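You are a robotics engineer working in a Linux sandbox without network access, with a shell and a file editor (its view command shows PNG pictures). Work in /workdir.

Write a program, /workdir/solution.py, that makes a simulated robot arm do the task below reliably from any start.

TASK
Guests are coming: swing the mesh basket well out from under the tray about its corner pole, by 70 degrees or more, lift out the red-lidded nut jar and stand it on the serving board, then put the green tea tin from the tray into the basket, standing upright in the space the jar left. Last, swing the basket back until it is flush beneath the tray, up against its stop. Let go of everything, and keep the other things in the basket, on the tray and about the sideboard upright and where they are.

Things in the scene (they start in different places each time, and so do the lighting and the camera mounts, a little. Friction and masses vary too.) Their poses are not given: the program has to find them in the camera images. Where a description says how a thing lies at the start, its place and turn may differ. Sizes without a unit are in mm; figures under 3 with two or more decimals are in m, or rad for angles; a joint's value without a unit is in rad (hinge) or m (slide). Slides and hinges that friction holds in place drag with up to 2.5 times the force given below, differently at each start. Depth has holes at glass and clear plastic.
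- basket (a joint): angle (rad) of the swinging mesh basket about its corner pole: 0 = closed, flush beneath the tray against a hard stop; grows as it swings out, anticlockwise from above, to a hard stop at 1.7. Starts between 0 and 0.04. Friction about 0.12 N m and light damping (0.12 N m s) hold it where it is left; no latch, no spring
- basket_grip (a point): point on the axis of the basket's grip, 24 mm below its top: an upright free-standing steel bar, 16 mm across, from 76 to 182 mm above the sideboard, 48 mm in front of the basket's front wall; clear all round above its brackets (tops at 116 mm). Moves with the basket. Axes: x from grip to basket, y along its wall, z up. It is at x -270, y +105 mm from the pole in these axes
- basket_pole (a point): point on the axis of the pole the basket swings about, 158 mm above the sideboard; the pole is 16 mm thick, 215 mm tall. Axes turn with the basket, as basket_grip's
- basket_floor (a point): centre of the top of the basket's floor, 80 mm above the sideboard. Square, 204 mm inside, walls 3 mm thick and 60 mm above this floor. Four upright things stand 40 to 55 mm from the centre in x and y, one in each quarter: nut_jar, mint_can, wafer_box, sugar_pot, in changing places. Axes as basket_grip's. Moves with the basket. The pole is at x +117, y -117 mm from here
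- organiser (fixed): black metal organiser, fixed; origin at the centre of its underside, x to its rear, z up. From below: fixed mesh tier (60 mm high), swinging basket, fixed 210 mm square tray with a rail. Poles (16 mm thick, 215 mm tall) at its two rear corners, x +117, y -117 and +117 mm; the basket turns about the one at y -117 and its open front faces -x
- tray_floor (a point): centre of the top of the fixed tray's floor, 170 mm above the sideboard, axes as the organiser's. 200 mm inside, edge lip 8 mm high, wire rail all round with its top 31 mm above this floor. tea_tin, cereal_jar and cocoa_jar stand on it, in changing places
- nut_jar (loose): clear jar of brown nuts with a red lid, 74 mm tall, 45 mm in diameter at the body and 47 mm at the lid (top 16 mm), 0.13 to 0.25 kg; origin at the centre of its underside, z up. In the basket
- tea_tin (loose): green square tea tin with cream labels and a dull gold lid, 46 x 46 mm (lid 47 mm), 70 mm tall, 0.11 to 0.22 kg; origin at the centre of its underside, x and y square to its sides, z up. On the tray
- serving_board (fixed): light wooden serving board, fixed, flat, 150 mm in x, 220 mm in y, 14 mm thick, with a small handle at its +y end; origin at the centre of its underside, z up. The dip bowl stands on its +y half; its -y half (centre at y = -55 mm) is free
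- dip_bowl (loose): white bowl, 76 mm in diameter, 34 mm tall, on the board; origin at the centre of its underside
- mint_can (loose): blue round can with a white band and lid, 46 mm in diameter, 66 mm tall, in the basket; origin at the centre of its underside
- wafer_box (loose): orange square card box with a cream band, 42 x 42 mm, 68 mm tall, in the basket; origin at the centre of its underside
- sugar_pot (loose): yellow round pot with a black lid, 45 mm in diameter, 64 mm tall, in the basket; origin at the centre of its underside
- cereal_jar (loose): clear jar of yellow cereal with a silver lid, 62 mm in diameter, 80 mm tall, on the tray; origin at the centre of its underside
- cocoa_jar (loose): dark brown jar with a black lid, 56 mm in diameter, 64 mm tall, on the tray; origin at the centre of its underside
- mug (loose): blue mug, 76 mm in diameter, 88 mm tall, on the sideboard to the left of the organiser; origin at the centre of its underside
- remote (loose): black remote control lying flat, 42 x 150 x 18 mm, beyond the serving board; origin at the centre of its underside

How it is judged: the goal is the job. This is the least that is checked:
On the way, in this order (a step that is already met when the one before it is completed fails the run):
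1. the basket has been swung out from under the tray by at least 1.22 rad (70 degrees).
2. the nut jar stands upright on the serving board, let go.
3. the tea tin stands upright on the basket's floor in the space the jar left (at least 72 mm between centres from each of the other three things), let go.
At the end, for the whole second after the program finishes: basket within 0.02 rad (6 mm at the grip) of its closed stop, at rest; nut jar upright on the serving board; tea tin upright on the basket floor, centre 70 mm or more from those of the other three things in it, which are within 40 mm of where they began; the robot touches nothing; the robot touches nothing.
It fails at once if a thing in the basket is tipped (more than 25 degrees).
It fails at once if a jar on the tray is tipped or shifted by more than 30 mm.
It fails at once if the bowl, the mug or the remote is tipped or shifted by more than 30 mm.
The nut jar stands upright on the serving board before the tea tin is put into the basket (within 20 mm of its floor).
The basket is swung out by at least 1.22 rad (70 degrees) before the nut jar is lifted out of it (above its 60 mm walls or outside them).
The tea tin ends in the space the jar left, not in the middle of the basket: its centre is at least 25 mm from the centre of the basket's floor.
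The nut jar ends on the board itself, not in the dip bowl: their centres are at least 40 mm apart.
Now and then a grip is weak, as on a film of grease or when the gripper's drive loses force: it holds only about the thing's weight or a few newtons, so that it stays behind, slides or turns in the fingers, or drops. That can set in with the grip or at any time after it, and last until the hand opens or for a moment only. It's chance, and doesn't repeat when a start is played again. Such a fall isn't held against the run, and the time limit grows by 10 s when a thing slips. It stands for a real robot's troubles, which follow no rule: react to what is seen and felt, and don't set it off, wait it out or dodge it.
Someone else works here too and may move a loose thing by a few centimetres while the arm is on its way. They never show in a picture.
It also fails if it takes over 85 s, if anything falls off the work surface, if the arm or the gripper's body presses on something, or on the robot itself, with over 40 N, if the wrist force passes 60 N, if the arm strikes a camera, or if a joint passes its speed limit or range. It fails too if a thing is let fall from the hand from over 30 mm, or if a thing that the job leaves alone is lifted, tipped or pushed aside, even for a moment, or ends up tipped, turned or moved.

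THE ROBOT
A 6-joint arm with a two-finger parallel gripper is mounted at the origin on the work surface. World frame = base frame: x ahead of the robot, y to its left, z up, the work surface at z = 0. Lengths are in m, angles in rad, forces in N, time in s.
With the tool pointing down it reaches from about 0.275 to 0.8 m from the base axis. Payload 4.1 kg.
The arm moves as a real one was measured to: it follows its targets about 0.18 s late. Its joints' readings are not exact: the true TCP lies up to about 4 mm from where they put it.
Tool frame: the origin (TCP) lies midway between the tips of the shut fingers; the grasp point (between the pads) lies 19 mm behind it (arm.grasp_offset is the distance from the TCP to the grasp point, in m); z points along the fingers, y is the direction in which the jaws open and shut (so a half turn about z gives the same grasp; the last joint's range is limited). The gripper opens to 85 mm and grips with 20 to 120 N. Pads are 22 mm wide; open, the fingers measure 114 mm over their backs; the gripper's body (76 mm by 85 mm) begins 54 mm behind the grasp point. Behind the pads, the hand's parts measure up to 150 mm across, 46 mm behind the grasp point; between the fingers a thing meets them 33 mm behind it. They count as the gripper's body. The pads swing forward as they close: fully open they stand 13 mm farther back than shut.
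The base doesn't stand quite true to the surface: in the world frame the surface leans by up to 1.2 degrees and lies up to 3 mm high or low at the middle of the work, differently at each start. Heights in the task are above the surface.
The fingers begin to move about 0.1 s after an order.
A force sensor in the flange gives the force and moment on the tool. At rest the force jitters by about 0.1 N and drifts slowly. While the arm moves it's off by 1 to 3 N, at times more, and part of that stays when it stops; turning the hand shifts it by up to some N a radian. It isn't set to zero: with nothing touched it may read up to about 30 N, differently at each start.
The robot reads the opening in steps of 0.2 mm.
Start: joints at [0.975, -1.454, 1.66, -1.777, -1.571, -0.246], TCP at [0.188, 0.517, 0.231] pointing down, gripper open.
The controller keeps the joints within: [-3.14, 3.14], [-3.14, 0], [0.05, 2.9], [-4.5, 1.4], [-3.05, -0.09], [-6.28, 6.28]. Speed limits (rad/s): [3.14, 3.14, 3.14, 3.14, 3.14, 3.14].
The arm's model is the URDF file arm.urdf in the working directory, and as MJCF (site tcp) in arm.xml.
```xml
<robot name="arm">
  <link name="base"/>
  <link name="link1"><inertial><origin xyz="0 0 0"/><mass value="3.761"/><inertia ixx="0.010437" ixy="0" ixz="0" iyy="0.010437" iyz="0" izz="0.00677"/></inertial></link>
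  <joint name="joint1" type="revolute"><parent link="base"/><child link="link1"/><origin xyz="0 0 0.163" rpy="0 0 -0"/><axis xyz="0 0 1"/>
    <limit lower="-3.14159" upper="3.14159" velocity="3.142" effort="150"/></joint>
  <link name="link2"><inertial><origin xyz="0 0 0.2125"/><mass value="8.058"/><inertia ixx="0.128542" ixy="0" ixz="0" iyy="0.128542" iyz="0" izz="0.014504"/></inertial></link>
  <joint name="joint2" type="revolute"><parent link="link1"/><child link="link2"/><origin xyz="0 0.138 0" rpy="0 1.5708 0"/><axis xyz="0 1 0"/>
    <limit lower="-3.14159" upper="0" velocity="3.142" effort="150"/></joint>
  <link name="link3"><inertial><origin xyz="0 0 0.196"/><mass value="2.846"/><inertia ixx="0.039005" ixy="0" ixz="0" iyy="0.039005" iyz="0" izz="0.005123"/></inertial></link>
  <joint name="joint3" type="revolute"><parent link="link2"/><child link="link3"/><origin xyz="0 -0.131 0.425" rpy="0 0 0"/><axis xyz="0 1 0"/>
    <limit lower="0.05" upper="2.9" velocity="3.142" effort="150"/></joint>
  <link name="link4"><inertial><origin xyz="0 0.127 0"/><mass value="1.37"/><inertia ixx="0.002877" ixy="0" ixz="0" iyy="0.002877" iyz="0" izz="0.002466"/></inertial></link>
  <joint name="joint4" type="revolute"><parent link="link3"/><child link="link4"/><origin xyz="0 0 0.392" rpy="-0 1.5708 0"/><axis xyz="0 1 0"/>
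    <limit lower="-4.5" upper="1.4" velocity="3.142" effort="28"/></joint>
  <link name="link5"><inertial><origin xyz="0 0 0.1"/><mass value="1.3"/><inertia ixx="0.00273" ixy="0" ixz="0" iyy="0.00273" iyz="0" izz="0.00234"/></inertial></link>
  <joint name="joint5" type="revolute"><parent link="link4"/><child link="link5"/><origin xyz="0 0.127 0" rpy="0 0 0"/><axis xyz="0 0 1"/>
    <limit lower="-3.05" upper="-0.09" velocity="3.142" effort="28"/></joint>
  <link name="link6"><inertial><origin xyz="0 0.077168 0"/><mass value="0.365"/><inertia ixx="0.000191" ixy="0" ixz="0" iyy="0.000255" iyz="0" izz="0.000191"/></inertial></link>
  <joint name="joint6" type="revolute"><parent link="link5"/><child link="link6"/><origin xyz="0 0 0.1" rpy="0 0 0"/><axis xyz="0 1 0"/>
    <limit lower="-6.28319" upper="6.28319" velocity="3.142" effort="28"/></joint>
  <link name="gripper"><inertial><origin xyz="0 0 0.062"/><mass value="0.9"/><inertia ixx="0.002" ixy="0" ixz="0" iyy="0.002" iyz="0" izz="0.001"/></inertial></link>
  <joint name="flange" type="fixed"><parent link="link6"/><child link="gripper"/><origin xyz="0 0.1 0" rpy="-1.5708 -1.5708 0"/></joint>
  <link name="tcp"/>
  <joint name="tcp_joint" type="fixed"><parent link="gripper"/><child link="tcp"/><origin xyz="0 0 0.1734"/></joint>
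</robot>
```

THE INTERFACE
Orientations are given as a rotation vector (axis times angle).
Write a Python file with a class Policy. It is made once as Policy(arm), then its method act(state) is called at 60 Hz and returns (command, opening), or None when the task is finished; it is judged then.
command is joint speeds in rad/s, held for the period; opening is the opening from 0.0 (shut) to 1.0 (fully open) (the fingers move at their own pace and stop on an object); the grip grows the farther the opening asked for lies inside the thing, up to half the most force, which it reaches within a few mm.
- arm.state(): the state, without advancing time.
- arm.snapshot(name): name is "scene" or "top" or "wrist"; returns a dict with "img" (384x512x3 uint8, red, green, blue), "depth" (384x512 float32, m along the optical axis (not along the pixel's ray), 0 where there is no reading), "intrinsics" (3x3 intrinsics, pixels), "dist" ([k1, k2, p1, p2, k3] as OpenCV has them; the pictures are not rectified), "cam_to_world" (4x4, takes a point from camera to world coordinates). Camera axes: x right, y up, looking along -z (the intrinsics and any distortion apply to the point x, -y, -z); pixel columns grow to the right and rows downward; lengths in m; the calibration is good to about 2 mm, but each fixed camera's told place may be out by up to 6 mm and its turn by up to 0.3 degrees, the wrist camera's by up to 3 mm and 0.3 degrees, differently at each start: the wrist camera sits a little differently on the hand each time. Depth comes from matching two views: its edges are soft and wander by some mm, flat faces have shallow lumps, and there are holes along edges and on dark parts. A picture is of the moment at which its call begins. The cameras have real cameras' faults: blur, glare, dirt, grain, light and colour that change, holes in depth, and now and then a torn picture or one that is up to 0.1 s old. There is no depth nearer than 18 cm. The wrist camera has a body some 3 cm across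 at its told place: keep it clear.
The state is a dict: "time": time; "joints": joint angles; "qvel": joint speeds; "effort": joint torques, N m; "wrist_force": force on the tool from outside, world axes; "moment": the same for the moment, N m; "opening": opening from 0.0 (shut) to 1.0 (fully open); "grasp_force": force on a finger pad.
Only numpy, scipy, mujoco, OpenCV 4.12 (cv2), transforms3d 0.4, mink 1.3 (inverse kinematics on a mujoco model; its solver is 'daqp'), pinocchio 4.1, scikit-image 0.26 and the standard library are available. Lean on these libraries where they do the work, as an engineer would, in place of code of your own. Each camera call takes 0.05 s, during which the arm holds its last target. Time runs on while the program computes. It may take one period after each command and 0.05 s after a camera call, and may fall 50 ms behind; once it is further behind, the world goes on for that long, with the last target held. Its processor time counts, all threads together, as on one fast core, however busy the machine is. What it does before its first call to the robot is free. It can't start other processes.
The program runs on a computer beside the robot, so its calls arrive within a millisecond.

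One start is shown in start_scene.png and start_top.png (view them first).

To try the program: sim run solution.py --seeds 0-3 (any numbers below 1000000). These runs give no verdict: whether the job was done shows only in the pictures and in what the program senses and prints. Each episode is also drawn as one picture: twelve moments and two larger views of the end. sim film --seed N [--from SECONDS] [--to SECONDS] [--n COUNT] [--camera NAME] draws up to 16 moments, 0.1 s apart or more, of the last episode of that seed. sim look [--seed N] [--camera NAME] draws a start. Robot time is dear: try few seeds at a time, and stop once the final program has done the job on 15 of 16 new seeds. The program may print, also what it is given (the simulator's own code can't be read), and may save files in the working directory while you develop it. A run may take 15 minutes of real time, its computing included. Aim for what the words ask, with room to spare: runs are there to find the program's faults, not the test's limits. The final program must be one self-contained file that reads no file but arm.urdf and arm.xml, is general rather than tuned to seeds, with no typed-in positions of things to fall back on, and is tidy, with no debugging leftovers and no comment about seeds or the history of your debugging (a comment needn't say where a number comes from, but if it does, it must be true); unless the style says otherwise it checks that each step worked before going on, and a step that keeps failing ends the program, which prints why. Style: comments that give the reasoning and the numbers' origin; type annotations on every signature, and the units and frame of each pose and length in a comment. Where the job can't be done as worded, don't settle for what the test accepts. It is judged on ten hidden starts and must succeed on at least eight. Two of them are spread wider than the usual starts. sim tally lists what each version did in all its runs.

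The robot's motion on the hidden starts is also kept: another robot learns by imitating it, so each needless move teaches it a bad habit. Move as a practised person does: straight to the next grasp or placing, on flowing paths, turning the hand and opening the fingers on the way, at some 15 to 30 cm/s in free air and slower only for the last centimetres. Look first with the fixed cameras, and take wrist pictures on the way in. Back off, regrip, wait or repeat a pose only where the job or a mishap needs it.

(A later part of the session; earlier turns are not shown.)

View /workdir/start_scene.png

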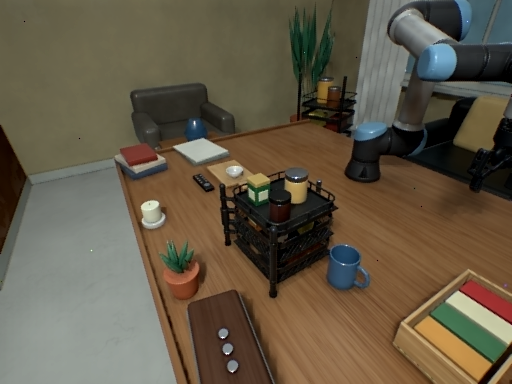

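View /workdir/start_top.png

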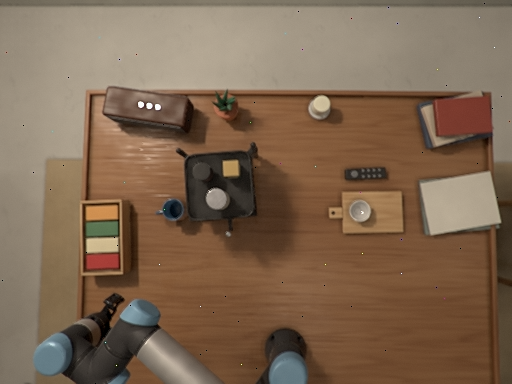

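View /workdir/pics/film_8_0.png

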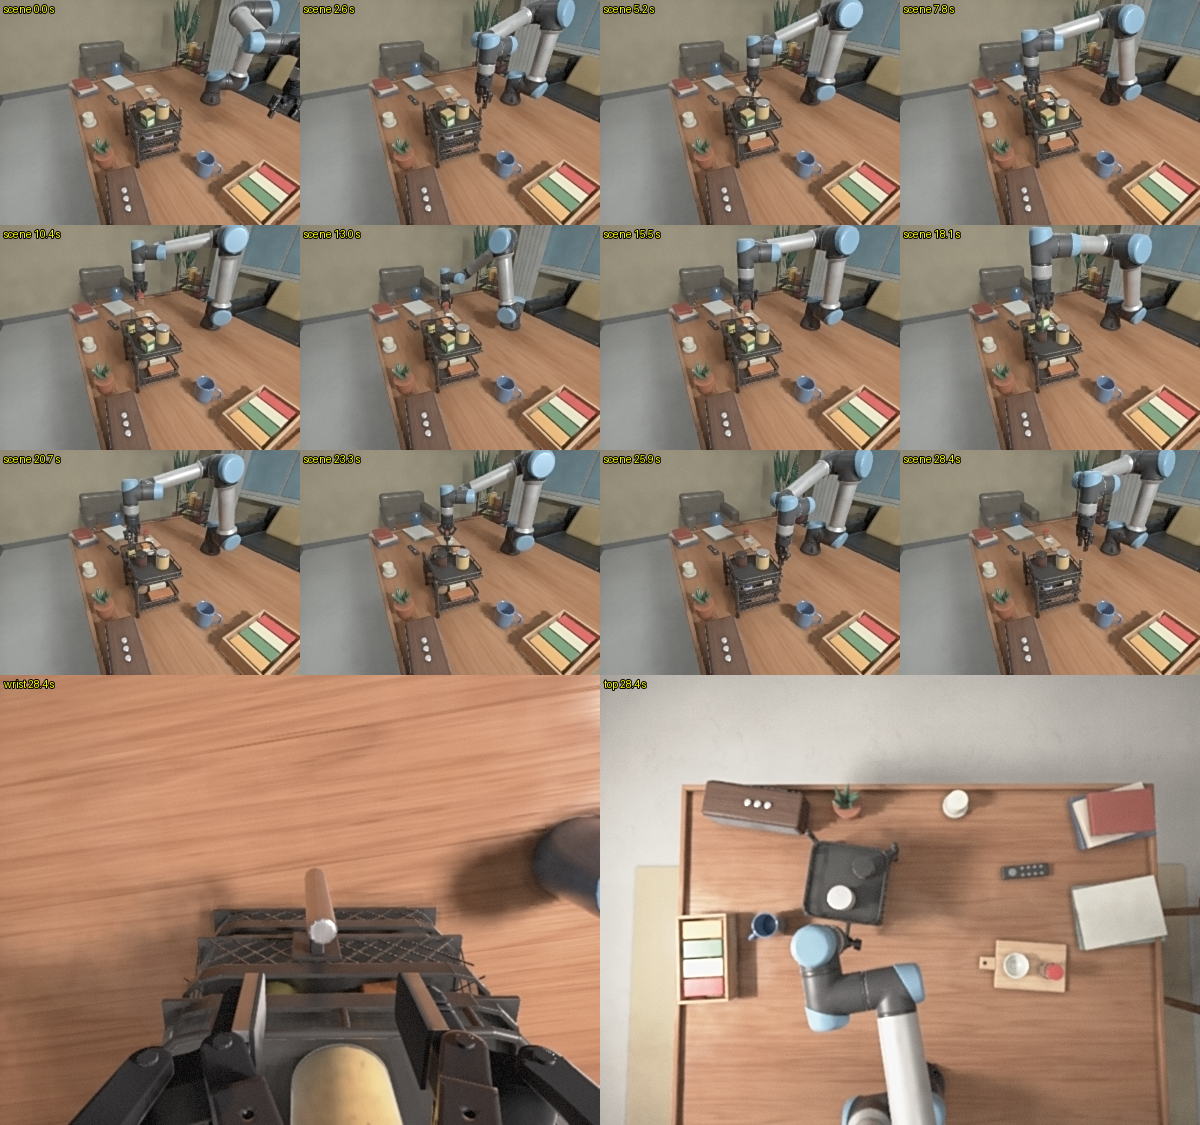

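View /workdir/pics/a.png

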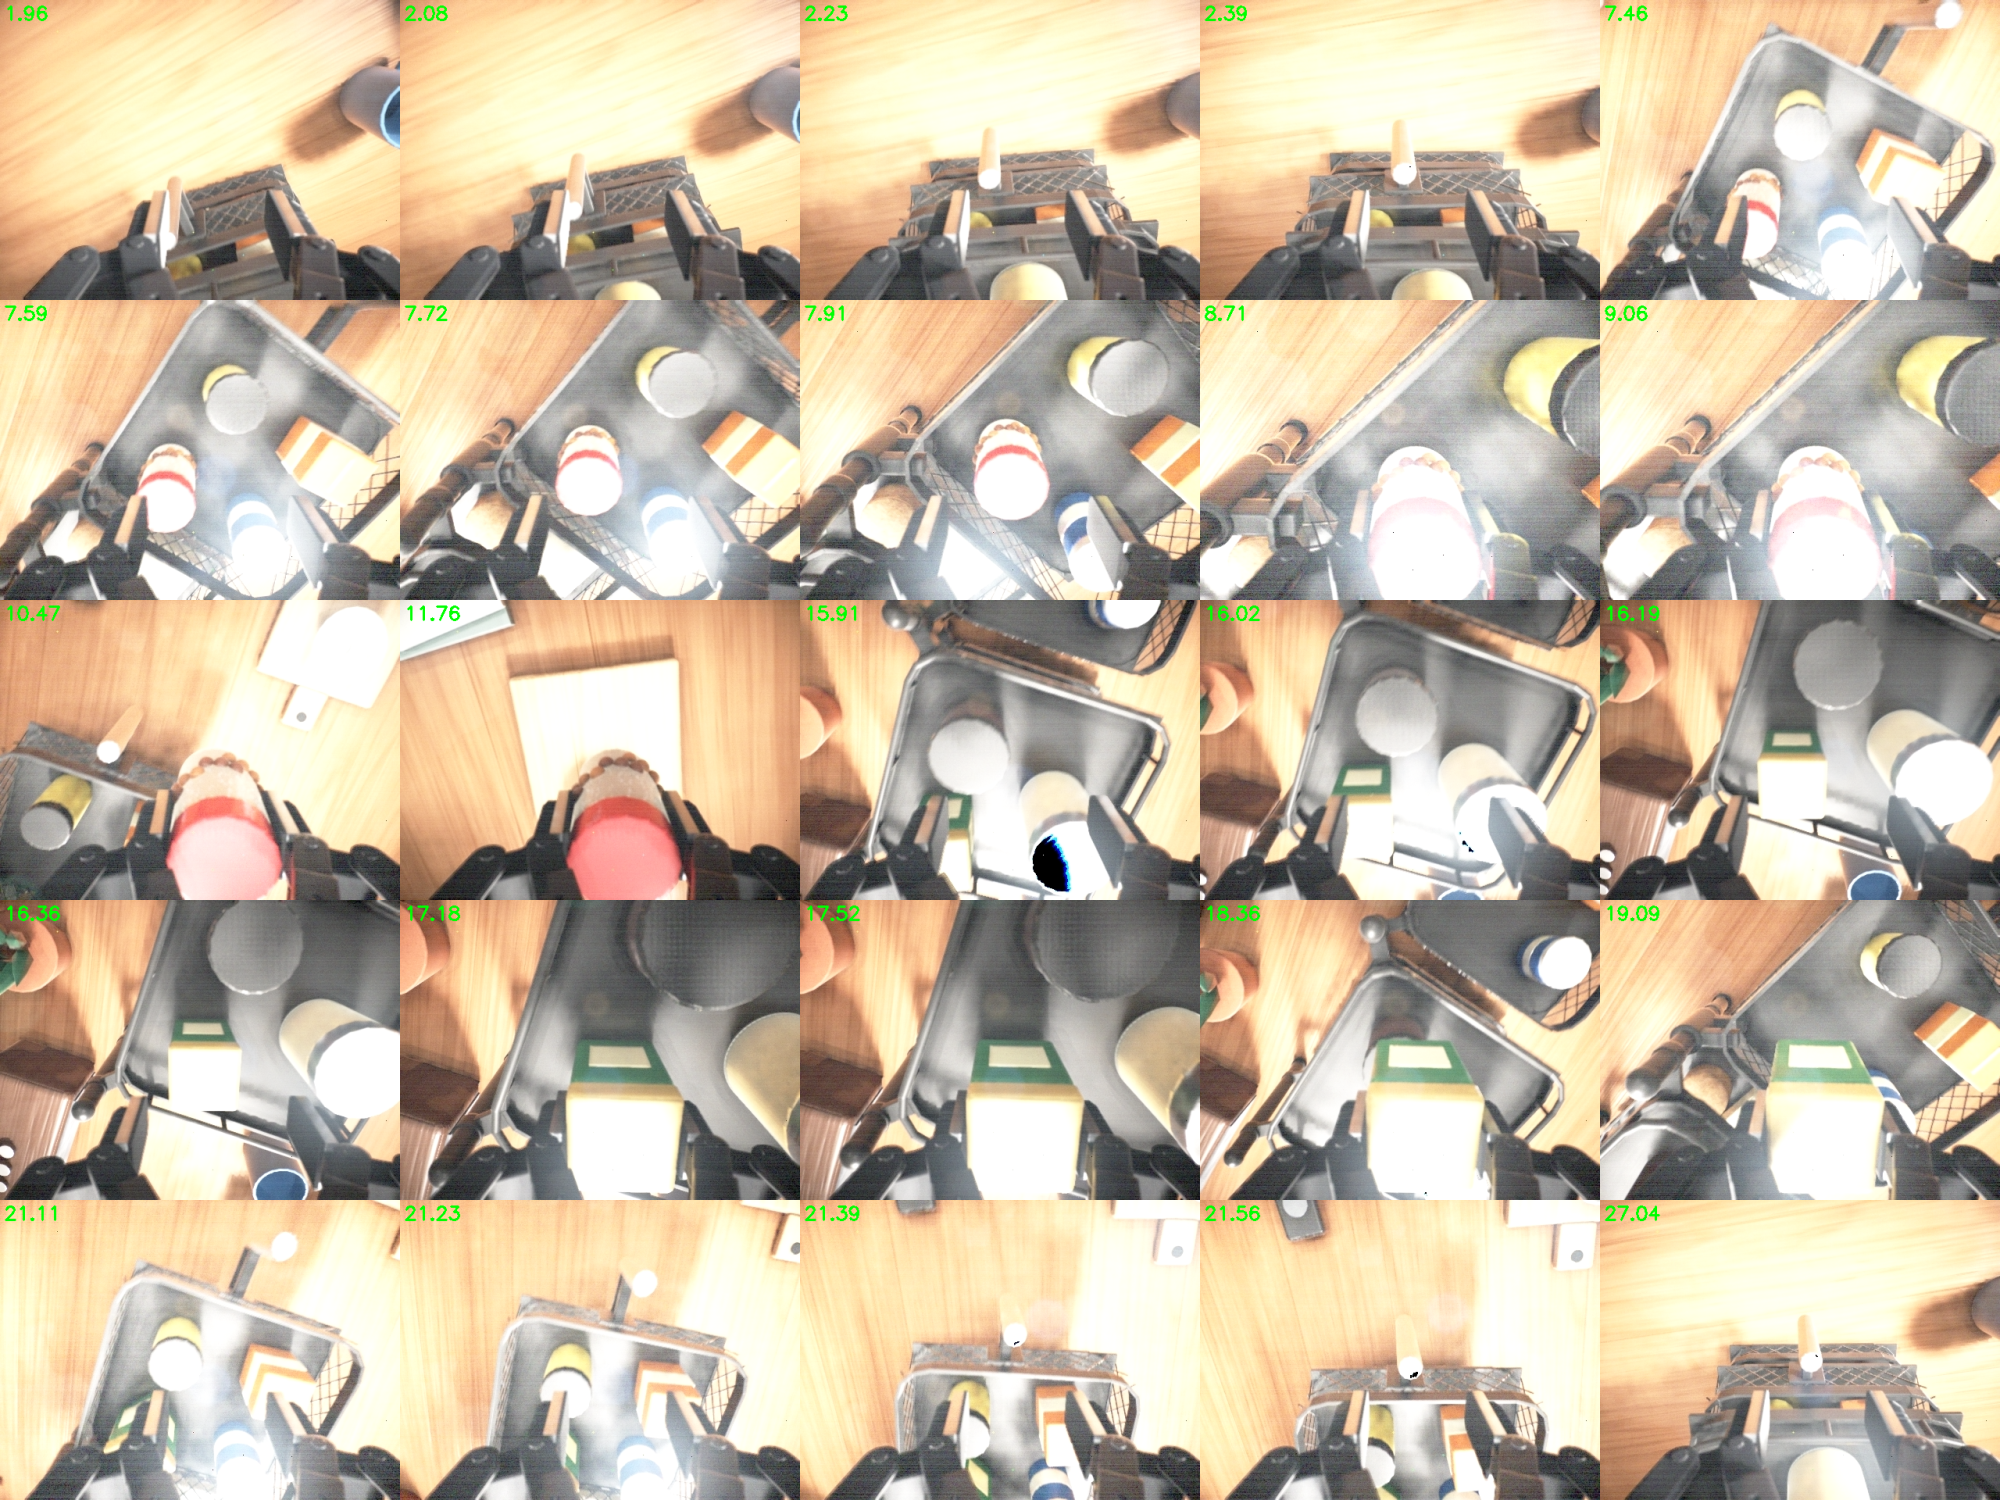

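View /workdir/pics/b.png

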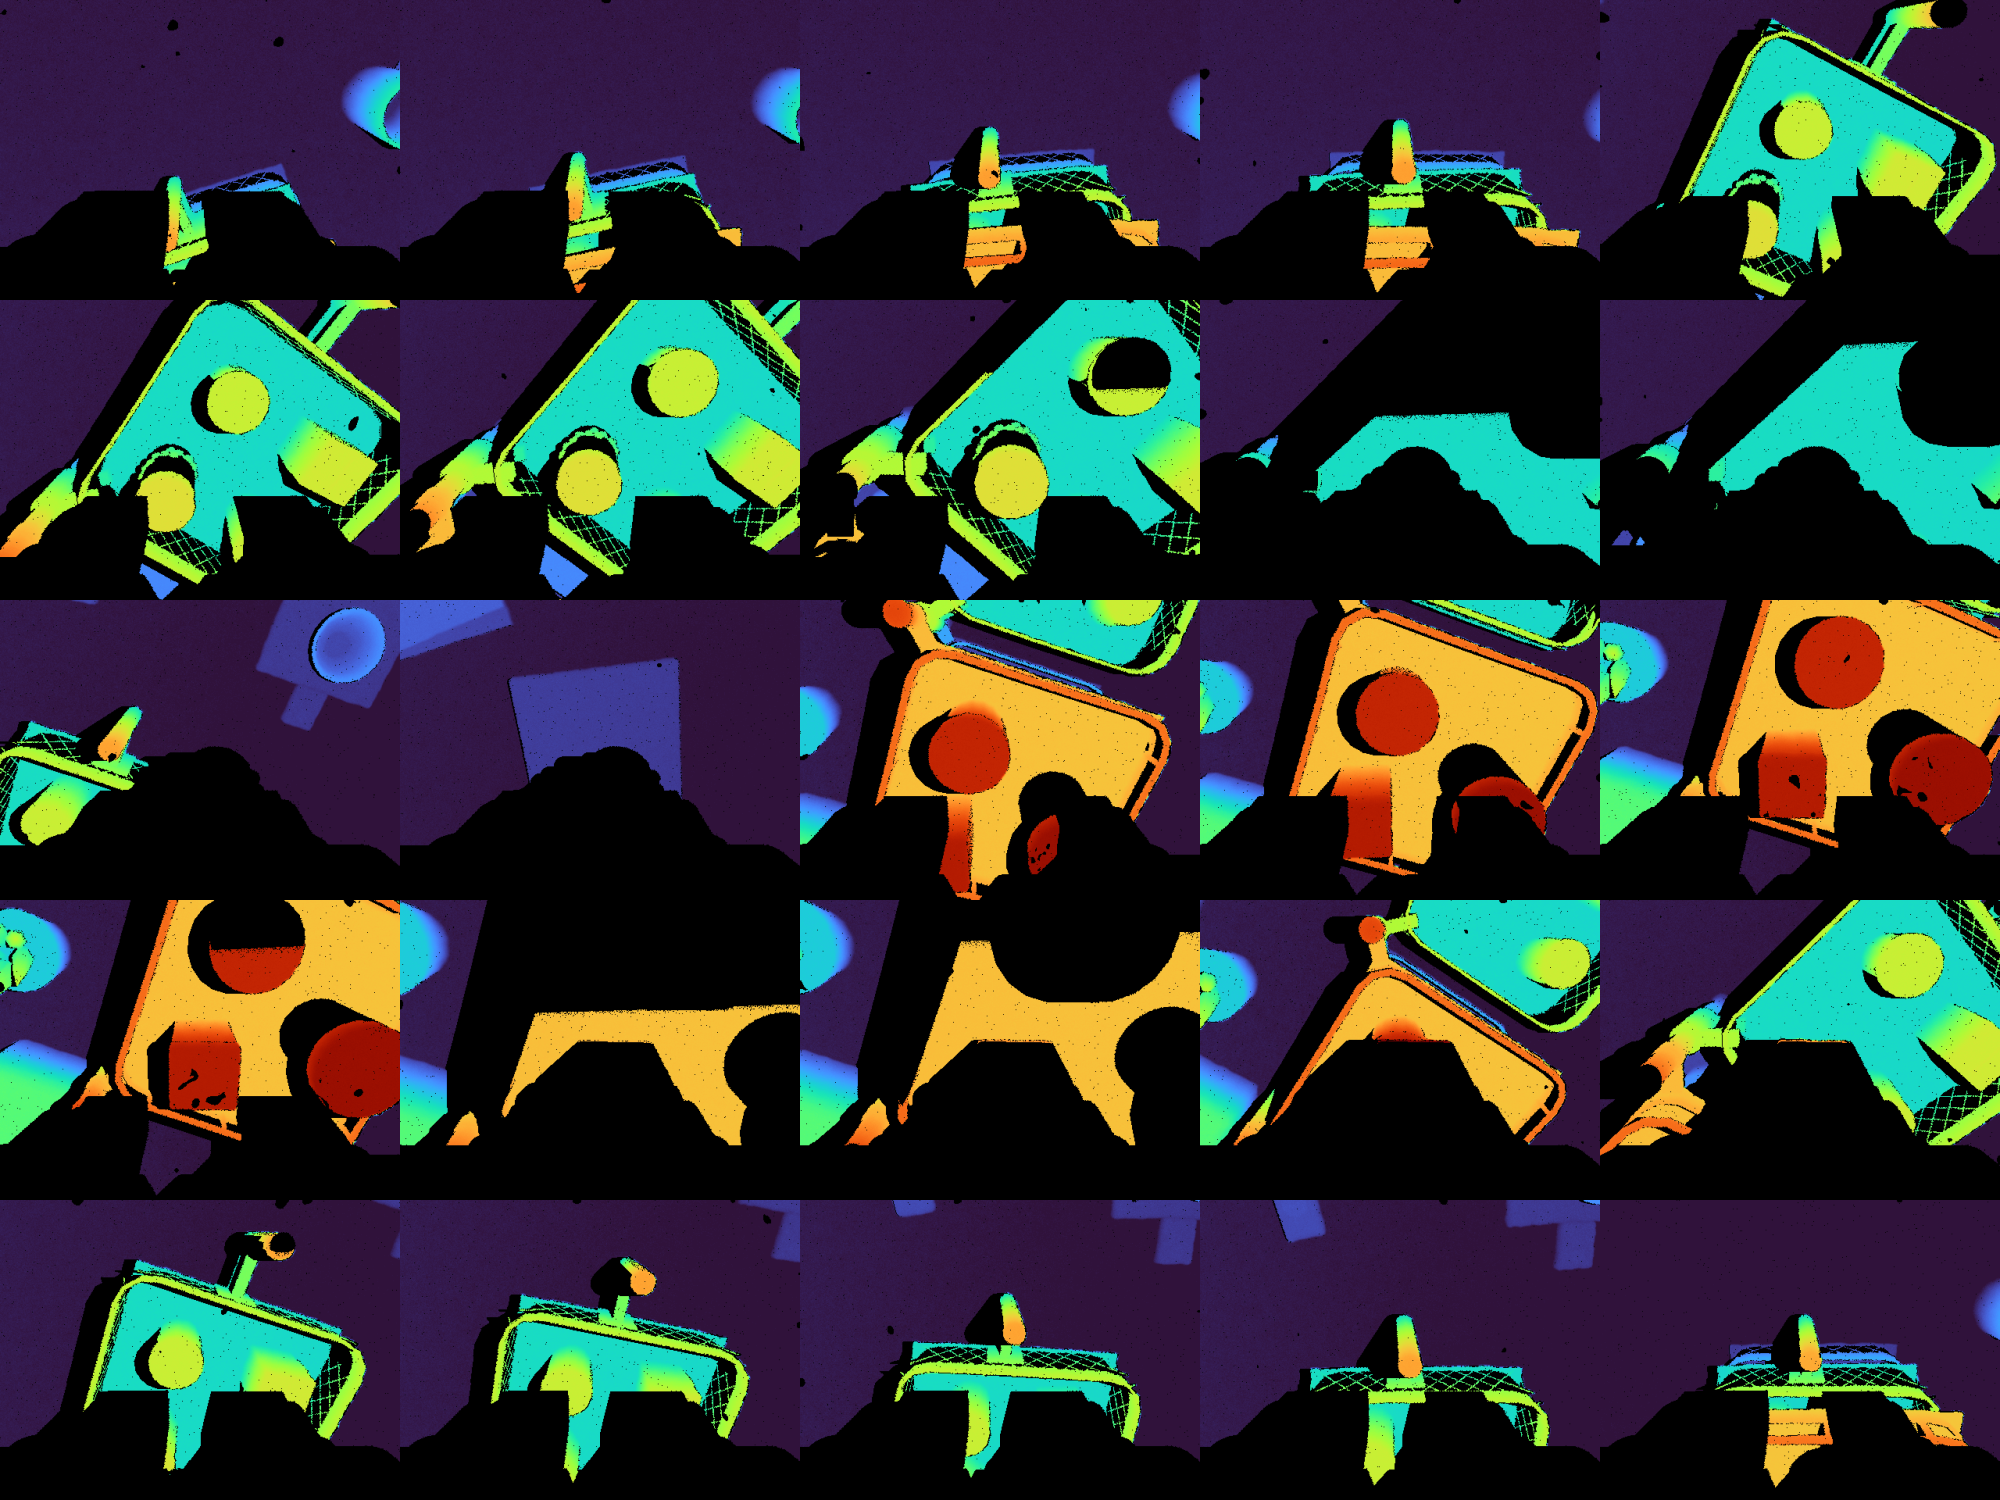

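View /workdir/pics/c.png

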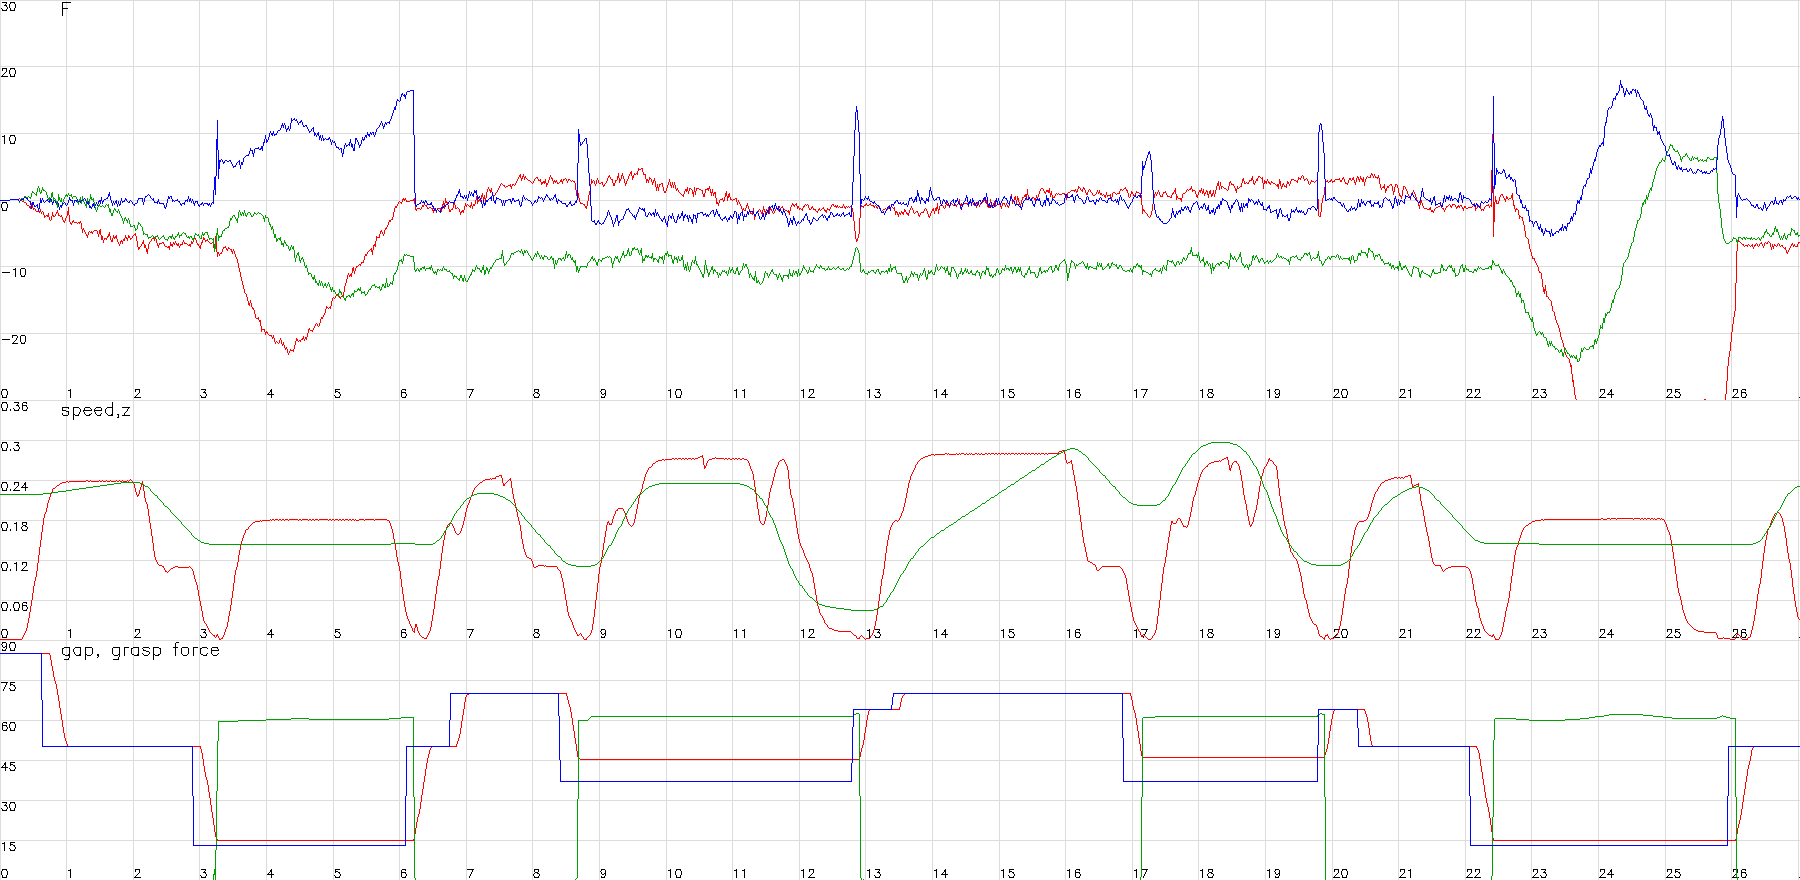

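```bash
cd /workdir; cat > dev/t2.py <<'E'
import sys,pickle,time
from p import *
np.set_printoptions(precision=4,suppress=True,linewidth=170)
L,S=pickle.load(open(sys.argv[1],'rb'))
W=[s for s in S if s[0]=='wrist'];rays=pixel_rays(W[0][3])
for i,(n,st,T,x) in enumerate(W):
    t=time.process_time();v=make_view(x,rays,T)
    if 4<=i<8: tops=find_tops(v,np.isfinite(v.height),.135,.17);fl=.08
    elif 12<=i<16: tops=find_tops(v,np.isfinite(v.height),.22,.27);fl=.17
    elif i in (8,9,10,11,16,17,18,19):
        D=x['depth'];band=D[120:260,245:290]>0.2
        print(i,st['time'],'sil',120+np.argmax(np.cumsum(band-.5,0),0)[::3]);continue
    else: continue
    print(i,st['time'],np.median(v.height[abs(v.height-fl)<.01]),time.process_time()-t)
    for t in tops:print('   ',t.centre,t.sides,round(np.degrees(t.yaw),1))
E
python dev/t2.py data/run_7548419877.pkl
```

```text
4 7.4583 0.0809961 0.011047234000000072
    [ 0.5263 -0.0648  0.1484] [0.0375 0.0456] 89.0
    [ 0.6191 -0.0736  0.1453] [0.0434 0.0442] 7.2
5 7.5917 0.08090648 0.012220595000000056
    [ 0.5264 -0.0625  0.1484] [0.0423 0.0464] 89.8
    [ 0.6191 -0.0736  0.1452] [0.0437 0.0444] 87.6
    [0.6276 0.0176 0.1552] [0.0363 0.0489] 37.0
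6 7.725 0.08080958 0.012752155000000043
    [ 0.6192 -0.0742  0.145 ] [0.0433 0.0451] 80.8
    [ 0.5266 -0.0628  0.1483] [0.042  0.0467] 88.8
    [0.6311 0.0186 0.1552] [0.0456 0.0476] 73.4
7 7.9083 0.08083389 0.0116371839999998
    [0.6308 0.0188 0.1552] [0.0455 0.0484] 40.0
8 8.7083 sil [120 120 120 120 120 120 120 120 120 120 120 120 120 120 120]
9 9.0583 sil [120 120 120 120 120 120 120 120 120 120 120 120 120 120 120]
10 10.475 sil [194 194 193 190 190 189 188 187 186 186 186 187 187 187 188]
11 11.7583 sil [194 194 193 189 190 188 187 187 186 186 187 187 186 187 187]
12 15.9083 0.17093264 0.005771052000000054
    [0.6518 0.1585 0.2355] [0.0548 0.055 ] 65.6
13 16.025 0.17088018 0.007140622999999957
    [0.6523 0.1583 0.2354] [0.0551 0.0547] 78.4
    [0.6562 0.2467 0.2414] [0.033  0.0504] 11.5
14 16.1917 0.1708294 0.01181347399999999
    [0.6529 0.1583 0.2354] [0.0546 0.0552] 73.2
    [0.5662 0.2123 0.2505] [0.0523 0.0649] 60.3
    [0.663  0.2472 0.2414] [0.0459 0.05  ] 12.9
15 16.3583 0.17092 0.009297993000000115
    [0.5733 0.2187 0.2506] [0.0526 0.0649] 27.9
    [0.6646 0.241  0.2414] [0.0467 0.0362] 12.6
    [0.6493 0.172  0.2354] [0.0526 0.0265] 14.8
16 17.175 sil [120 120 120 120 120 120 120 120 120 120 120 120 120 120 120]
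17 17.525 sil [120 120 120 120 120 120 120 120 120 120 120 120 120 120 120]
18 18.3583 sil [178 178 178 178 178 177 178 178 178 179 178 180 180 177 178]
19 19.0917 sil [177 177 177 177 177 177 177 177 178 180 178 180 179 178 178]
```

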